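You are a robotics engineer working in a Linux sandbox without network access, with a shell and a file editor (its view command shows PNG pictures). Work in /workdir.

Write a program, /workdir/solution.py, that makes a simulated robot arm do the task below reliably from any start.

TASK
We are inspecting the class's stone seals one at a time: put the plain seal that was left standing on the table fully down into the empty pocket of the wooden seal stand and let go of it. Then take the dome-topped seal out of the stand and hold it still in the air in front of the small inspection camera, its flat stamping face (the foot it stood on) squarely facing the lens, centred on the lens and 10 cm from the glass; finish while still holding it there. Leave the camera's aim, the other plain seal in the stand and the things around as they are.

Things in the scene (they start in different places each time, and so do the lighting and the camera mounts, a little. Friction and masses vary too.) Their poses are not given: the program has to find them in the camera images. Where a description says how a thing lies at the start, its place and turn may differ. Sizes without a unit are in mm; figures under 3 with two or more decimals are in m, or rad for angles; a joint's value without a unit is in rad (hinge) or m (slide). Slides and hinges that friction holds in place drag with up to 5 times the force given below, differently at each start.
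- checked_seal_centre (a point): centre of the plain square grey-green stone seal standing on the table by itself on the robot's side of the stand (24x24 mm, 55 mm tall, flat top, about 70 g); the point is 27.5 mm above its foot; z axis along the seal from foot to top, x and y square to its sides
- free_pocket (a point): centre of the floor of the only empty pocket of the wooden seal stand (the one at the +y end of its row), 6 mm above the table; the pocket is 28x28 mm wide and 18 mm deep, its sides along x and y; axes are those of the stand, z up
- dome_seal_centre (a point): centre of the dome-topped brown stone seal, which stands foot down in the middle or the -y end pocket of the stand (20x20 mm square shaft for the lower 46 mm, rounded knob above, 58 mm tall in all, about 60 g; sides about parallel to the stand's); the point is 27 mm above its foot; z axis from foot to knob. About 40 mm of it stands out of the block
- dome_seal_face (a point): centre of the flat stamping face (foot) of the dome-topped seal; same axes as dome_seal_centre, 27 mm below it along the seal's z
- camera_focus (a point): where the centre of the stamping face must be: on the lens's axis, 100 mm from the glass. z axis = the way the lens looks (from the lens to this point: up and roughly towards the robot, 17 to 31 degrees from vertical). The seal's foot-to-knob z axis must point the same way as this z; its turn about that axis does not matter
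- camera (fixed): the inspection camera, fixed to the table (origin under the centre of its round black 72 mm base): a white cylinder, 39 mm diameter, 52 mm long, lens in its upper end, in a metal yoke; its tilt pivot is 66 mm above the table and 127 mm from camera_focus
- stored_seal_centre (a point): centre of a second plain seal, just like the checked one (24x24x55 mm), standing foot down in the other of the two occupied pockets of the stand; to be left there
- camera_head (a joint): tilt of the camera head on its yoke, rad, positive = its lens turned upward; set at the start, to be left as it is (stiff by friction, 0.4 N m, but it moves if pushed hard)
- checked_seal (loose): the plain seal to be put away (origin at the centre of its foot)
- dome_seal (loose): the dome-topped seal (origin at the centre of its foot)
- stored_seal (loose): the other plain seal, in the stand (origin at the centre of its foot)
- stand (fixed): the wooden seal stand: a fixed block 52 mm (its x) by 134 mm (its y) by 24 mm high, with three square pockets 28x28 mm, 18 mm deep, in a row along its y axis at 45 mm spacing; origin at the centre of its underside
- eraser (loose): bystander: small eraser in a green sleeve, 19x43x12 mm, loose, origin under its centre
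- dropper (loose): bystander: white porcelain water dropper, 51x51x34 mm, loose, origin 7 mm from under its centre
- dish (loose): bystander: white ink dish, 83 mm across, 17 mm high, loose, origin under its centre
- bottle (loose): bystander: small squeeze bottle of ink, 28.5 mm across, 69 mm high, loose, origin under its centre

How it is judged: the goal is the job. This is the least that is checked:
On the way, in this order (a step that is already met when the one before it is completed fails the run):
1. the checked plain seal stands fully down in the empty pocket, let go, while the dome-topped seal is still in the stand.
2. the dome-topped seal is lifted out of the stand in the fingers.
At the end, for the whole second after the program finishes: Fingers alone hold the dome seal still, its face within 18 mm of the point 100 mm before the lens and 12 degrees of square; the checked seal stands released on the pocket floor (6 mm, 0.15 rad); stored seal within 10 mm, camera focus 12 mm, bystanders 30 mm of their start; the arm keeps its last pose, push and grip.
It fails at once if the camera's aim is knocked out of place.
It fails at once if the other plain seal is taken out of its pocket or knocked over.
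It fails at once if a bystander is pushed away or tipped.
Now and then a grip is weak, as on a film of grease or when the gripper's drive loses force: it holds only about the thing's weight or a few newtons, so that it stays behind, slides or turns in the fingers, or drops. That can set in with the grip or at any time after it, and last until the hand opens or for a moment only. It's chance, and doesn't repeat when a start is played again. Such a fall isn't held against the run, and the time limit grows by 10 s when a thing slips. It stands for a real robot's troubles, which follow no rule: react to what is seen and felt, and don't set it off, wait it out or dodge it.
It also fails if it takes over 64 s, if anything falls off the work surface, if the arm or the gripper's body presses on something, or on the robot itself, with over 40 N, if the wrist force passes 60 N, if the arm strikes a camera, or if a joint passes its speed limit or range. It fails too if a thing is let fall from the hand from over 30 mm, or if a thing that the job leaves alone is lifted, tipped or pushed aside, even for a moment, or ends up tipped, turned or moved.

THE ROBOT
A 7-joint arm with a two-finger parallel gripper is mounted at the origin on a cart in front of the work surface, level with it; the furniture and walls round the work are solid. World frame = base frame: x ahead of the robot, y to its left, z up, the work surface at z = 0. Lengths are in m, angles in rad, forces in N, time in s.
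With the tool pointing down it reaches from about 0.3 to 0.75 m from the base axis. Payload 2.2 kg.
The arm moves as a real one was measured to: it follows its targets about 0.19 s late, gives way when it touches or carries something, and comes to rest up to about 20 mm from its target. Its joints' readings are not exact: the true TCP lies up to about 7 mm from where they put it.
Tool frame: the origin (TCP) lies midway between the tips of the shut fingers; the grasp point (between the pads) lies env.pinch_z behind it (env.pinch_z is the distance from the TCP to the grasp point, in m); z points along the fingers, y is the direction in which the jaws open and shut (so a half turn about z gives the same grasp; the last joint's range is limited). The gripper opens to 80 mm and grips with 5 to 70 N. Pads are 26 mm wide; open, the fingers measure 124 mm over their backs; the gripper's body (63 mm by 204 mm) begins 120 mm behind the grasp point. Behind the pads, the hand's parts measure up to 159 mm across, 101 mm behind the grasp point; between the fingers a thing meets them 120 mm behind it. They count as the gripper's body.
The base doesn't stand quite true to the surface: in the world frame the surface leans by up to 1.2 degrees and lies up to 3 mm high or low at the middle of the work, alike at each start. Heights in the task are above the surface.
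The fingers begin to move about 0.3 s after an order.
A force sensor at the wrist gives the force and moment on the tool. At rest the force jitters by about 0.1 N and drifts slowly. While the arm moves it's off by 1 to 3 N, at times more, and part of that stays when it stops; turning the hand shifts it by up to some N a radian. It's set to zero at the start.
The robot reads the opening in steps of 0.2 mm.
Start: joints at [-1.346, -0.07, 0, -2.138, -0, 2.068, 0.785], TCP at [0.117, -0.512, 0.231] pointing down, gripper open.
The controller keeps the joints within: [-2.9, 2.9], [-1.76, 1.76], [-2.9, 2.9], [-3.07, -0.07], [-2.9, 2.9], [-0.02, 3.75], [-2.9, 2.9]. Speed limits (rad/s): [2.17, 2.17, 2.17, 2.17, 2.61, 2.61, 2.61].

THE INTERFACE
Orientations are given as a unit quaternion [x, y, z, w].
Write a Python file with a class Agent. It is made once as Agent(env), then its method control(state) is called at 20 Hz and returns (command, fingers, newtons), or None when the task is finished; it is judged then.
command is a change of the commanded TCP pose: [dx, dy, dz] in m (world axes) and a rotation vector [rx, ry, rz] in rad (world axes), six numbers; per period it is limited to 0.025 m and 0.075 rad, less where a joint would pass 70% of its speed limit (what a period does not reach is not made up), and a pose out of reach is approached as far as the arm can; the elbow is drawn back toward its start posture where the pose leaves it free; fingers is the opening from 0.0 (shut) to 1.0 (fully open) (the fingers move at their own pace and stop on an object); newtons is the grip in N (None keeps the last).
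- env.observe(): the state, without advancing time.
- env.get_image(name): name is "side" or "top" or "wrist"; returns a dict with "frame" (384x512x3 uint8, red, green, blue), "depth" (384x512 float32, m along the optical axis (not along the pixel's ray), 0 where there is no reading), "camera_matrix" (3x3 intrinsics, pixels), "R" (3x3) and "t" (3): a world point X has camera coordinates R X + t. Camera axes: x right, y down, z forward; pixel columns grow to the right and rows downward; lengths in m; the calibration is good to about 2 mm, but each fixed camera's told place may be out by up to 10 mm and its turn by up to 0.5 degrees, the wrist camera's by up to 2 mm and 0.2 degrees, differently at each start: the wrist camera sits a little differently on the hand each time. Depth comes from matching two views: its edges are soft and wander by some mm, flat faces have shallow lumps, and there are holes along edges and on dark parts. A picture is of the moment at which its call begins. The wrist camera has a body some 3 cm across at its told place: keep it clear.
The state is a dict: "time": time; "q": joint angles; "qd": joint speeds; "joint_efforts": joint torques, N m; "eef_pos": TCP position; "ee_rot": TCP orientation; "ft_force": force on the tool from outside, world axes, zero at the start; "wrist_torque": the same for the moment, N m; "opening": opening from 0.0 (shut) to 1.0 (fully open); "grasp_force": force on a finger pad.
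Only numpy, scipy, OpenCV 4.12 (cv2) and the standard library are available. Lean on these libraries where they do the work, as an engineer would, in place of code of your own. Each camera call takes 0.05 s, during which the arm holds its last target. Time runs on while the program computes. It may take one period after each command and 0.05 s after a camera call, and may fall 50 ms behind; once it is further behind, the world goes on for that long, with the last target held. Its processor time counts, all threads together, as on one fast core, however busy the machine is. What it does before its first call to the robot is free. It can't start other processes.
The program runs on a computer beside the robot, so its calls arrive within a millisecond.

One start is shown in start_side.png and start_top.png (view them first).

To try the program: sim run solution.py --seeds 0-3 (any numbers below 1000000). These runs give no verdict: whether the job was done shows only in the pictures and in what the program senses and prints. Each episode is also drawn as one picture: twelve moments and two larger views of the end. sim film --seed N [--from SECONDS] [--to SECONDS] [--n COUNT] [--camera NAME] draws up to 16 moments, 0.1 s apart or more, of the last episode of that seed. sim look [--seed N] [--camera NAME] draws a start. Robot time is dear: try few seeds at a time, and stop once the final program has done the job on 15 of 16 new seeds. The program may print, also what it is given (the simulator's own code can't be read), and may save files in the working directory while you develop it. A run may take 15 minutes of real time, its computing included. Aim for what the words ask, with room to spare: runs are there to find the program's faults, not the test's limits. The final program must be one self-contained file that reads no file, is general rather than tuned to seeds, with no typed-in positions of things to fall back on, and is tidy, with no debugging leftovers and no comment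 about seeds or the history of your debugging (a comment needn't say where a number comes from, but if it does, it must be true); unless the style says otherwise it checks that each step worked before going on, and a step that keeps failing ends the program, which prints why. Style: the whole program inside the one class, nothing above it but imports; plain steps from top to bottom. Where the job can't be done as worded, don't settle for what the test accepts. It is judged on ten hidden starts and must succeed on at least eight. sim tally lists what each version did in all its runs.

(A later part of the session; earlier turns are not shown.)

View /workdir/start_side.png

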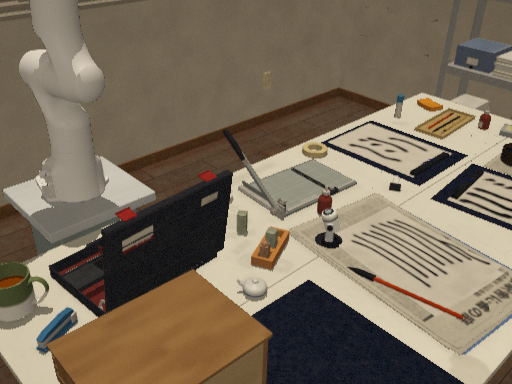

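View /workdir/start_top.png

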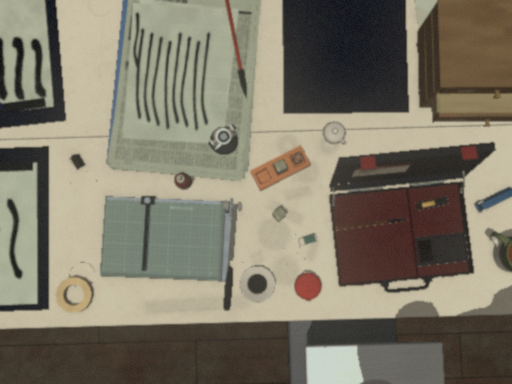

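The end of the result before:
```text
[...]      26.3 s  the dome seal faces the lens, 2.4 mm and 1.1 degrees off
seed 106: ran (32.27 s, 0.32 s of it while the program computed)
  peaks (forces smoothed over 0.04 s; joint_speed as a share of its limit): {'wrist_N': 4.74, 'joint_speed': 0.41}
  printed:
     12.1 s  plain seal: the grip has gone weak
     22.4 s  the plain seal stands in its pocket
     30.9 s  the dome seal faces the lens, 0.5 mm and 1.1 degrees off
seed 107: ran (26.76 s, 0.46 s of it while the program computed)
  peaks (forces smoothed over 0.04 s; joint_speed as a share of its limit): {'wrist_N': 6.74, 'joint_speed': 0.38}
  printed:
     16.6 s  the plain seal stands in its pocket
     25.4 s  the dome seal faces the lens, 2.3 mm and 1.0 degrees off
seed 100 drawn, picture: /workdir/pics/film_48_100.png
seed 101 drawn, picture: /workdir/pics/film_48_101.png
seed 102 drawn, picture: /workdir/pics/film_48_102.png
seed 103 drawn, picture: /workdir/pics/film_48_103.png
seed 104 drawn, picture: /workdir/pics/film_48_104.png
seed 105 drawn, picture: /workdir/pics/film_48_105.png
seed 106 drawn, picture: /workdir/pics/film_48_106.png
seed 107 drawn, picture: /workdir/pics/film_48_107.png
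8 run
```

```bash
cd /workdir && sim run solution.py --seeds 108-115 2>&1 | tail -120
```

```text
seed 108: ran (27.02 s, 0.27 s of it while the program computed)
  peaks (forces smoothed over 0.04 s; joint_speed as a share of its limit): {'wrist_N': 4.97, 'joint_speed': 0.38}
  printed:
     17.0 s  the plain seal stands in its pocket
     25.7 s  the dome seal faces the lens, 1.4 mm and 0.2 degrees off
seed 109: ran (51.9 s, 0.35 s of it while the program computed)
  peaks (forces smoothed over 0.04 s; joint_speed as a share of its limit): {'wrist_N': 9.48, 'joint_speed': 0.38}
  printed:
     17.3 s  the plain seal stands in its pocket
     24.0 s  dome seal: the grip has gone weak
     36.0 s  dome seal: the grip has gone weak
     50.5 s  the dome seal faces the lens, 1.1 mm and 0.1 degrees off
seed 110: ran (26.62 s, 0.38 s of it while the program computed)
  peaks (forces smoothed over 0.04 s; joint_speed as a share of its limit): {'wrist_N': 5.6, 'joint_speed': 0.36}
  printed:
     16.6 s  the plain seal stands in its pocket
     25.2 s  the dome seal faces the lens, 2.4 mm and 0.5 degrees off
seed 111: ran (32.48 s, 0.58 s of it while the program computed)
  peaks (forces smoothed over 0.04 s; joint_speed as a share of its limit): {'wrist_N': 4.75, 'joint_speed': 0.36}
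  printed:
     12.5 s  plain seal: the grip has gone weak
     21.7 s  the plain seal stands in its pocket
     31.1 s  the dome seal faces the lens, 1.0 mm and 0.4 degrees off
seed 112: ran (26.61 s, 0.31 s of it while the program computed)
  peaks (forces smoothed over 0.04 s; joint_speed as a share of its limit): {'wrist_N': 5.6, 'joint_speed': 0.42}
  printed:
     16.9 s  the plain seal stands in its pocket
     25.2 s  the dome seal faces the lens, 2.7 mm and 0.2 degrees off
seed 113: ran (26.67 s, 0.53 s of it while the program computed)
  peaks (forces smoothed over 0.04 s; joint_speed as a share of its limit): {'wrist_N': 3.6, 'joint_speed': 0.37}
  printed:
     17.0 s  the plain seal stands in its pocket
     25.3 s  the dome seal faces the lens, 0.6 mm and 0.5 degrees off
seed 114: ran (32.37 s, 0.47 s of it while the program computed)
  peaks (forces smoothed over 0.04 s; joint_speed as a share of its limit): {'wrist_N': 4.39, 'joint_speed': 0.44}
  printed:
     17.3 s  the plain seal stands in its pocket
     23.3 s  dome seal: the grip has gone weak
     31.0 s  the dome seal faces the lens, 1.7 mm and 0.3 degrees off
seed 115: ran (33.64 s, 0.29 s of it while the program computed)
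  peaks (forces smoothed over 0.04 s; joint_speed as a share of its limit): {'wrist_N': 7.21, 'joint_speed': 0.39}
  printed:
     17.5 s  the plain seal stands in its pocket
     24.1 s  dome seal: the grip has gone weak
     32.2 s  the dome seal faces the lens, 2.4 mm and 0.4 degrees off
seed 108 drawn, picture: /workdir/pics/film_56_108.png
seed 109 drawn, picture: /workdir/pics/film_56_109.png
seed 110 drawn, picture: /workdir/pics/film_56_110.png
seed 111 drawn, picture: /workdir/pics/film_56_111.png
seed 112 drawn, picture: /workdir/pics/film_56_112.png
seed 113 drawn, picture: /workdir/pics/film_56_113.png
seed 114 drawn, picture: /workdir/pics/film_56_114.png
seed 115 drawn, picture: /workdir/pics/film_56_115.png
8 run
```

```bash
cd /workdir && python3 -c "
import cv2,glob,numpy as np
fs=[f'pics/film_48_{s}.png' for s in range(100,108)]+[f'pics/film_56_{s}.png' for s in range(108,116)]
ims=[]
for f in fs:
    i=cv2.imread(f); c=i[-455:].copy(); cv2.putText(c,f[-7:-4],(10,440),0,1,(0,0,255),2); ims.append(c)
for k in range(4):
    cv2.imwrite(f'dev/end{k}.png',np.vstack(ims[4*k:4*k+4]))
"; sim tally | tail -40
```

View /workdir/dev/end0.png

```text
versions 1-2: 10 runs
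version 3, dev/logged.py: 3 runs, on seeds 0-2; peak wrist force 6 N, highest fall 1 mm, largest shift of a thing to be left alone 1 mm
version 4, dev/ctlrun.py: 2 runs, on seeds 0-1; peak wrist force 4 N, highest fall 0 mm, largest shift of a thing to be left alone 0 mm
version 5, dev/logged.py: 4 runs, on seeds 0-3; peak wrist force 7 N, highest fall 3 mm, largest shift of a thing to be left alone 1 mm
version 6, dev/logged.py: 2 runs, on seeds 4-5; peak wrist force 7 N, highest fall 131 mm, largest shift of a thing to be left alone 0 mm
version 7, dev/logged.py: 2 runs, on seeds 6-7; peak wrist force 12 N, highest fall 85 mm, largest shift of a thing to be left alone 1 mm
version 8, dev/logged.py: 2 runs, on seeds 4-5; peak wrist force 6 N, highest fall 121 mm, largest shift of a thing to be left alone 0 mm
version 9, dev/logged.py: 2 runs, on seeds 6-7; peak wrist force 39 N, highest fall 74 mm, largest shift of a thing to be left alone 0 mm
version 10, dev/logged.py: 6 runs, on seeds 8-13; peak wrist force 5 N, highest fall 0 mm, largest shift of a thing to be left alone 1 mm
version 11, dev/logged.py: 1 runs, on seeds 14; peak wrist force 5 N, highest fall 0 mm, largest shift of a thing to be left alone 0 mm
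version 12, dev/logged.py: 3 runs, on seeds 15-17; peak wrist force 10 N, highest fall 29 mm, largest shift of a thing to be left alone 0 mm
version 13, dev/logged.py: 3 runs, on seeds 18-20; peak wrist force 6 N, highest fall 12 mm, largest shift of a thing to be left alone 0 mm
version 14, solution.py as it stands: 16 runs, on seeds 100-115; peak wrist force 10 N, highest fall 0 mm, largest shift of a thing to be left alone 1 mm
```

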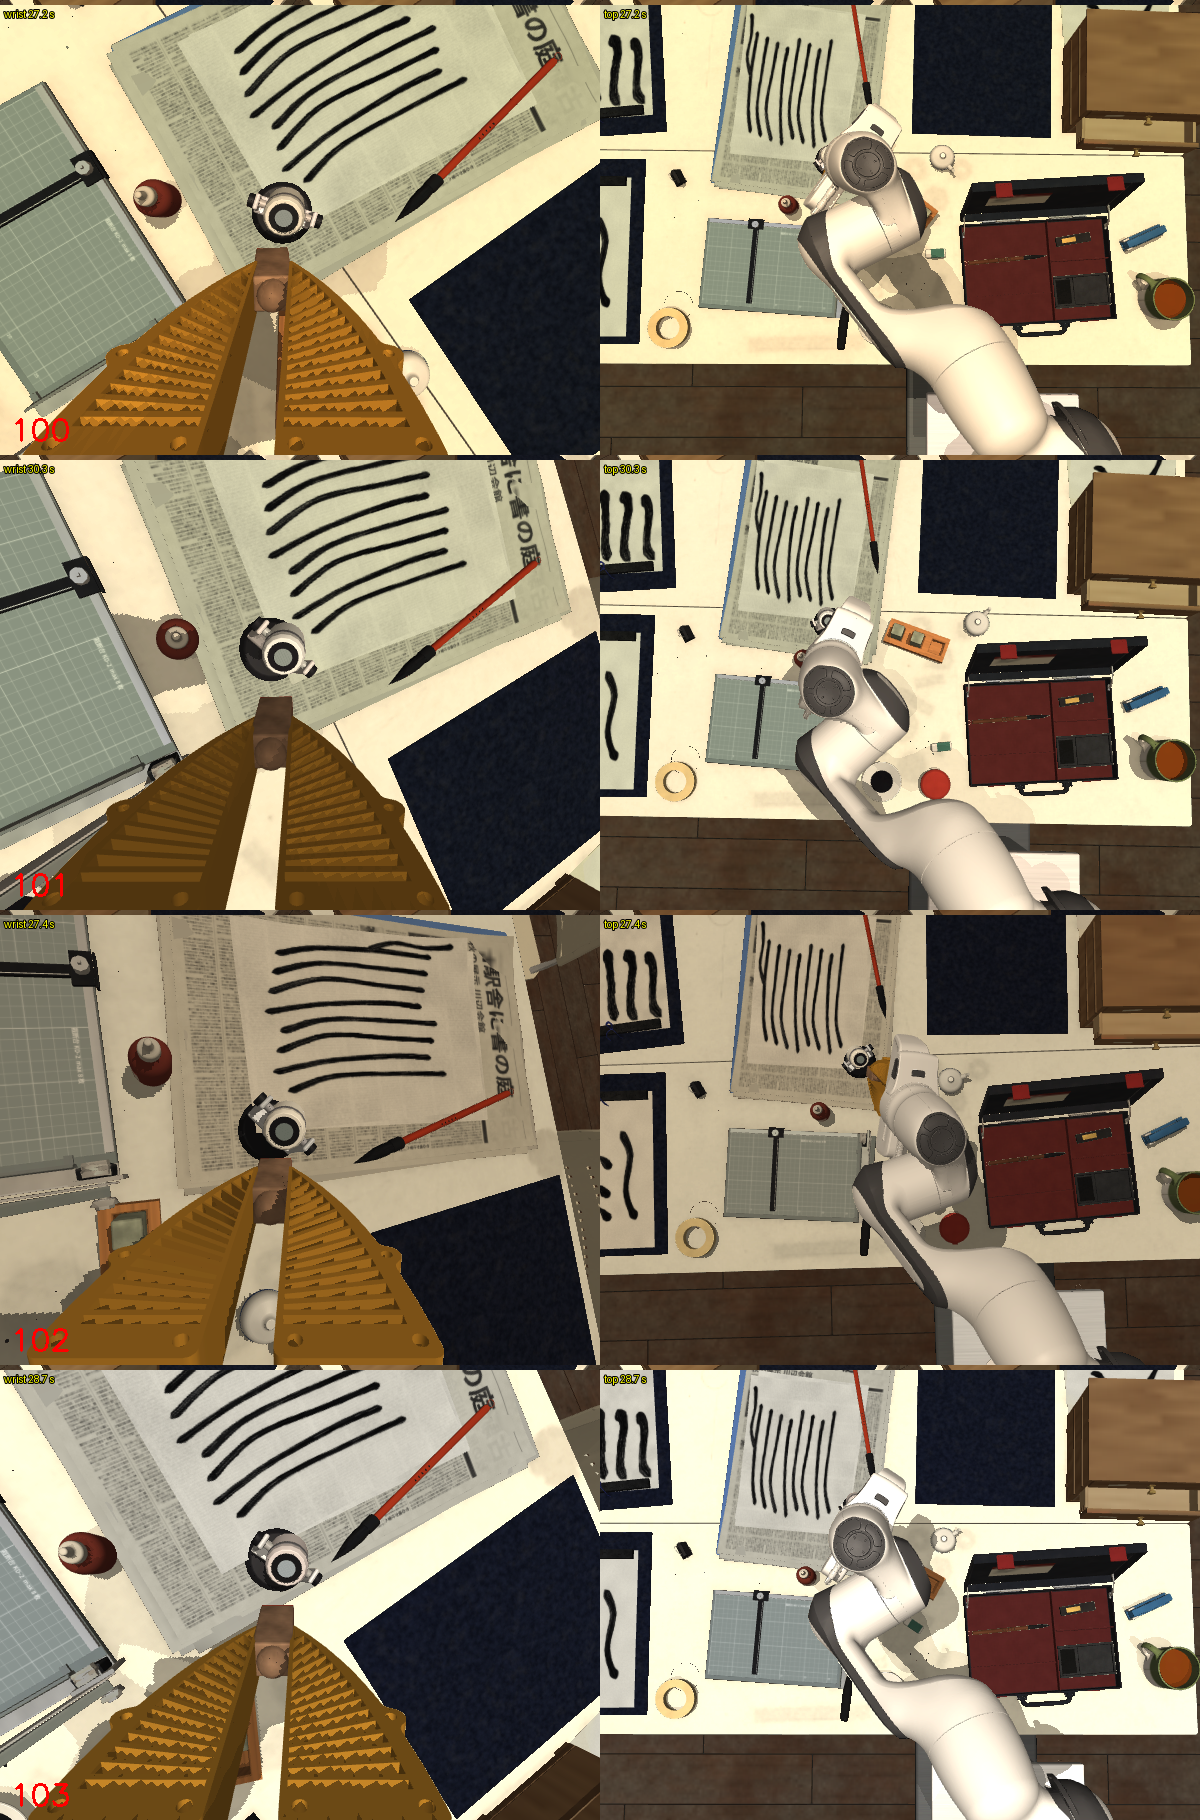

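View /workdir/dev/end1.png

View /workdir/dev/end2.png

View /workdir/dev/end3.png

View /workdir/pics/film_56_109.png

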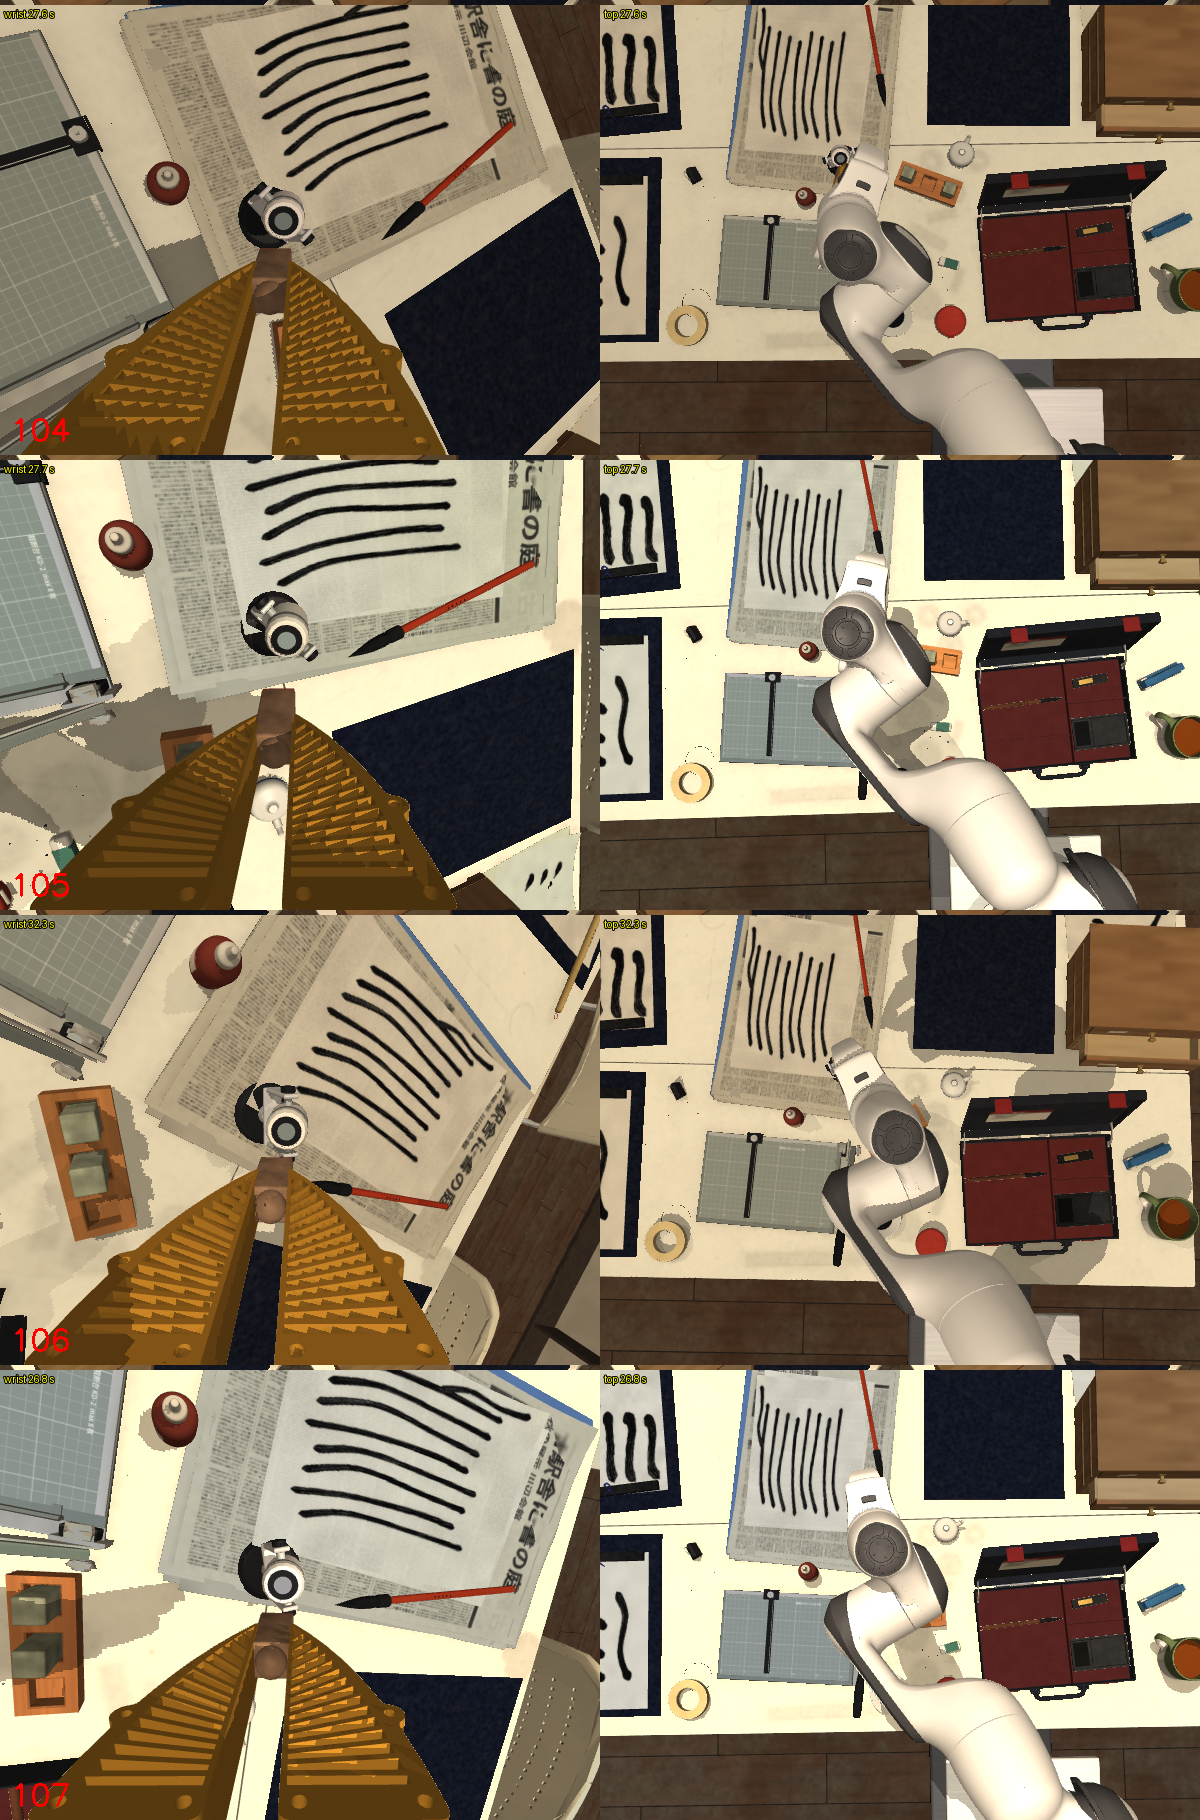

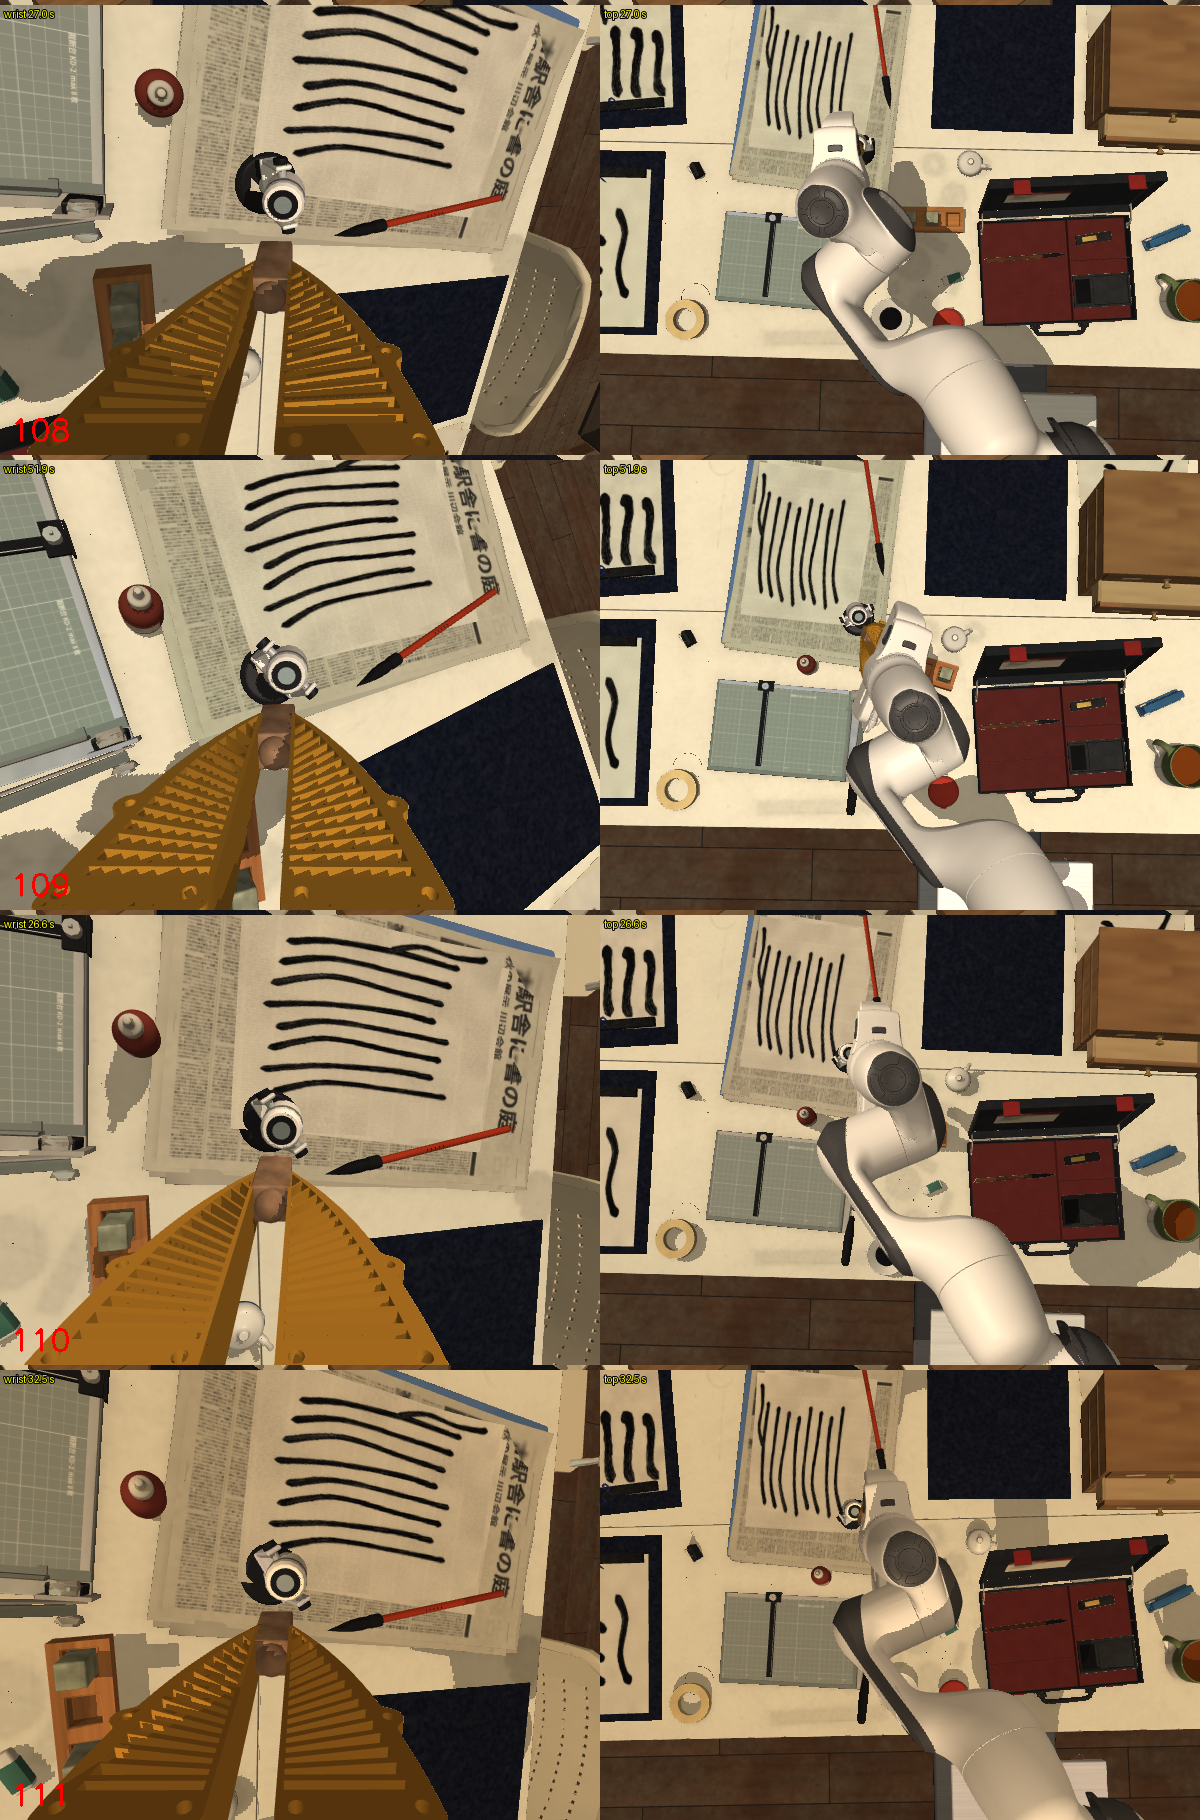

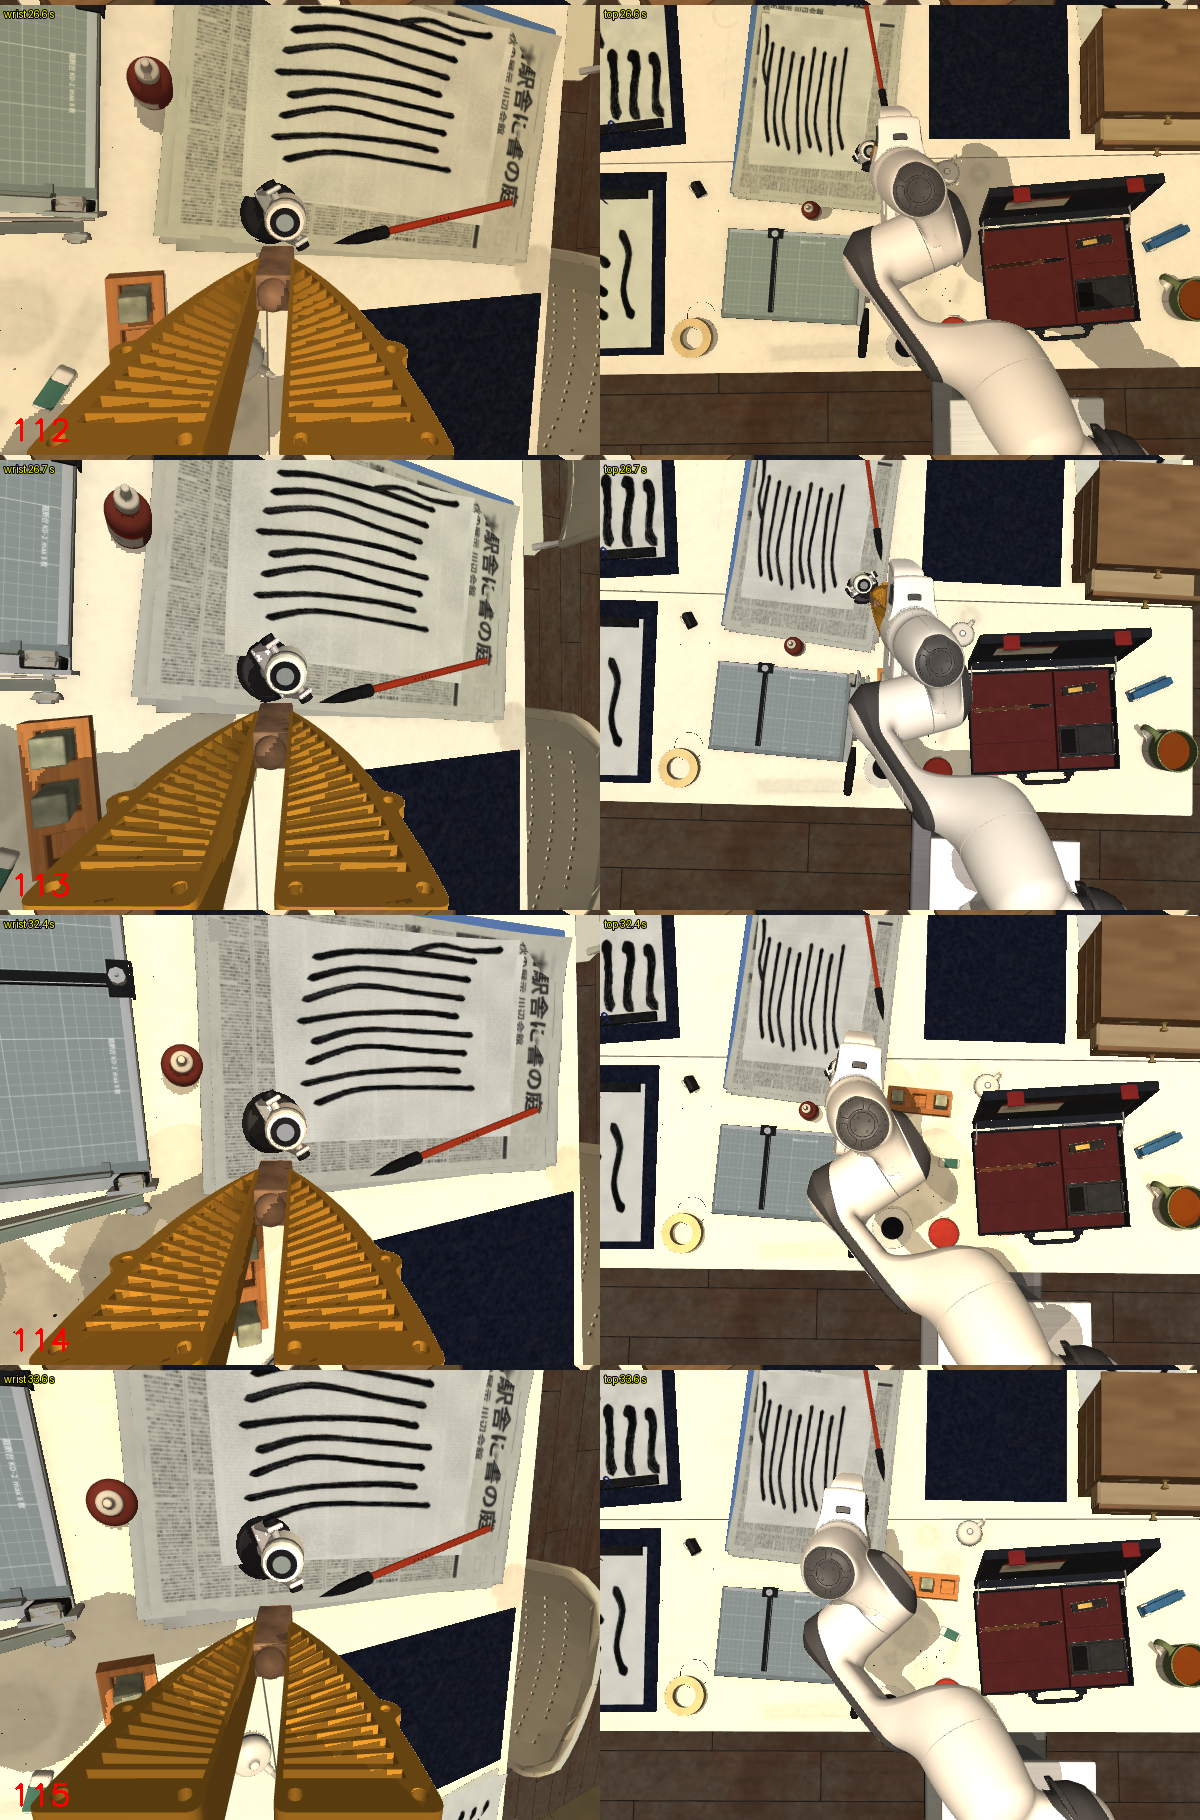

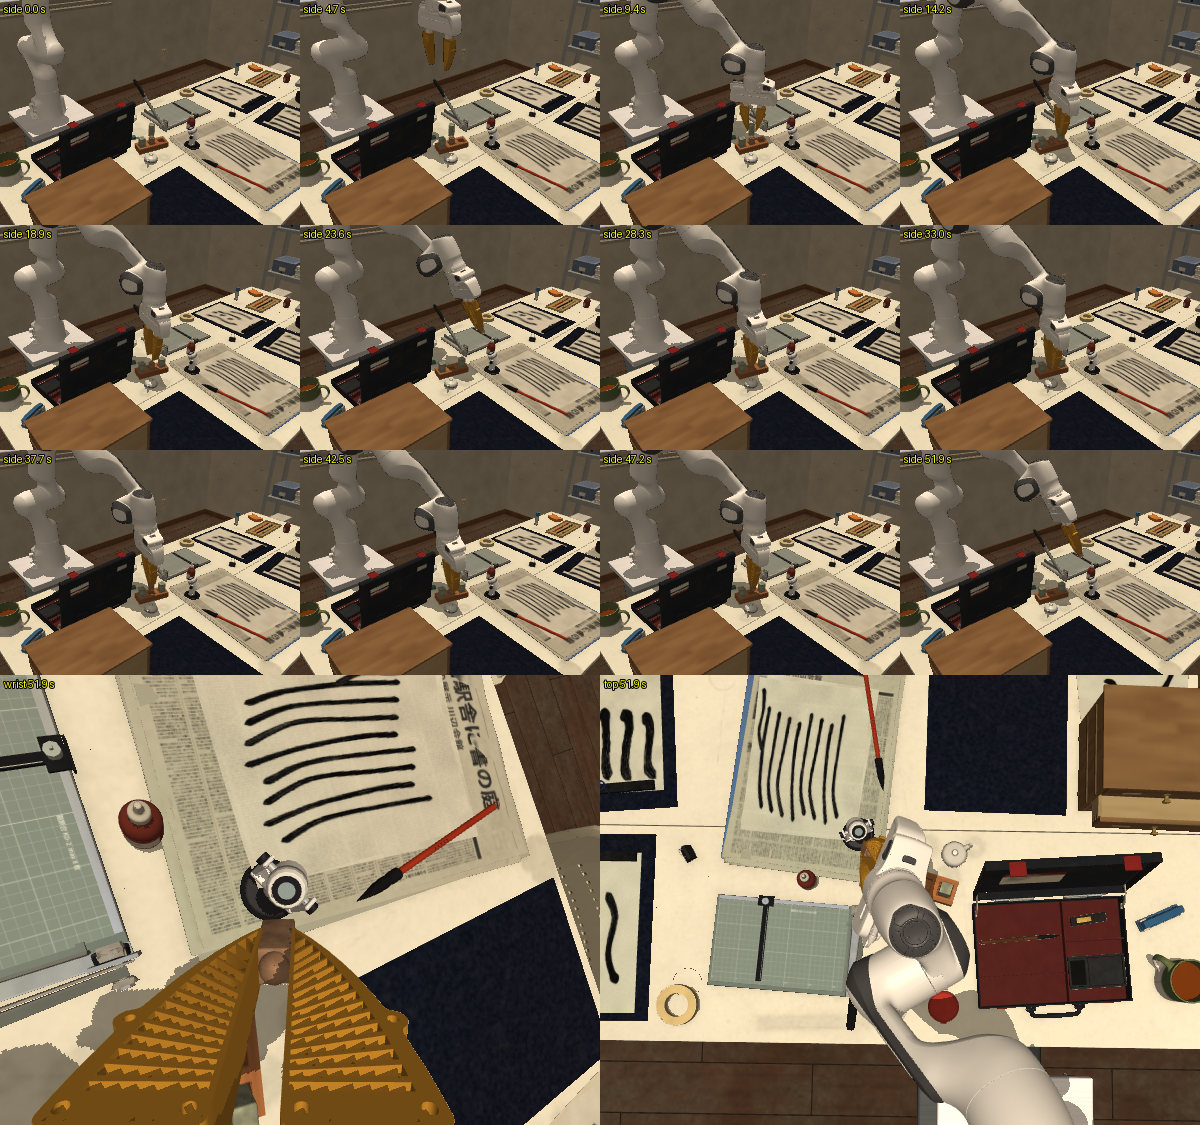

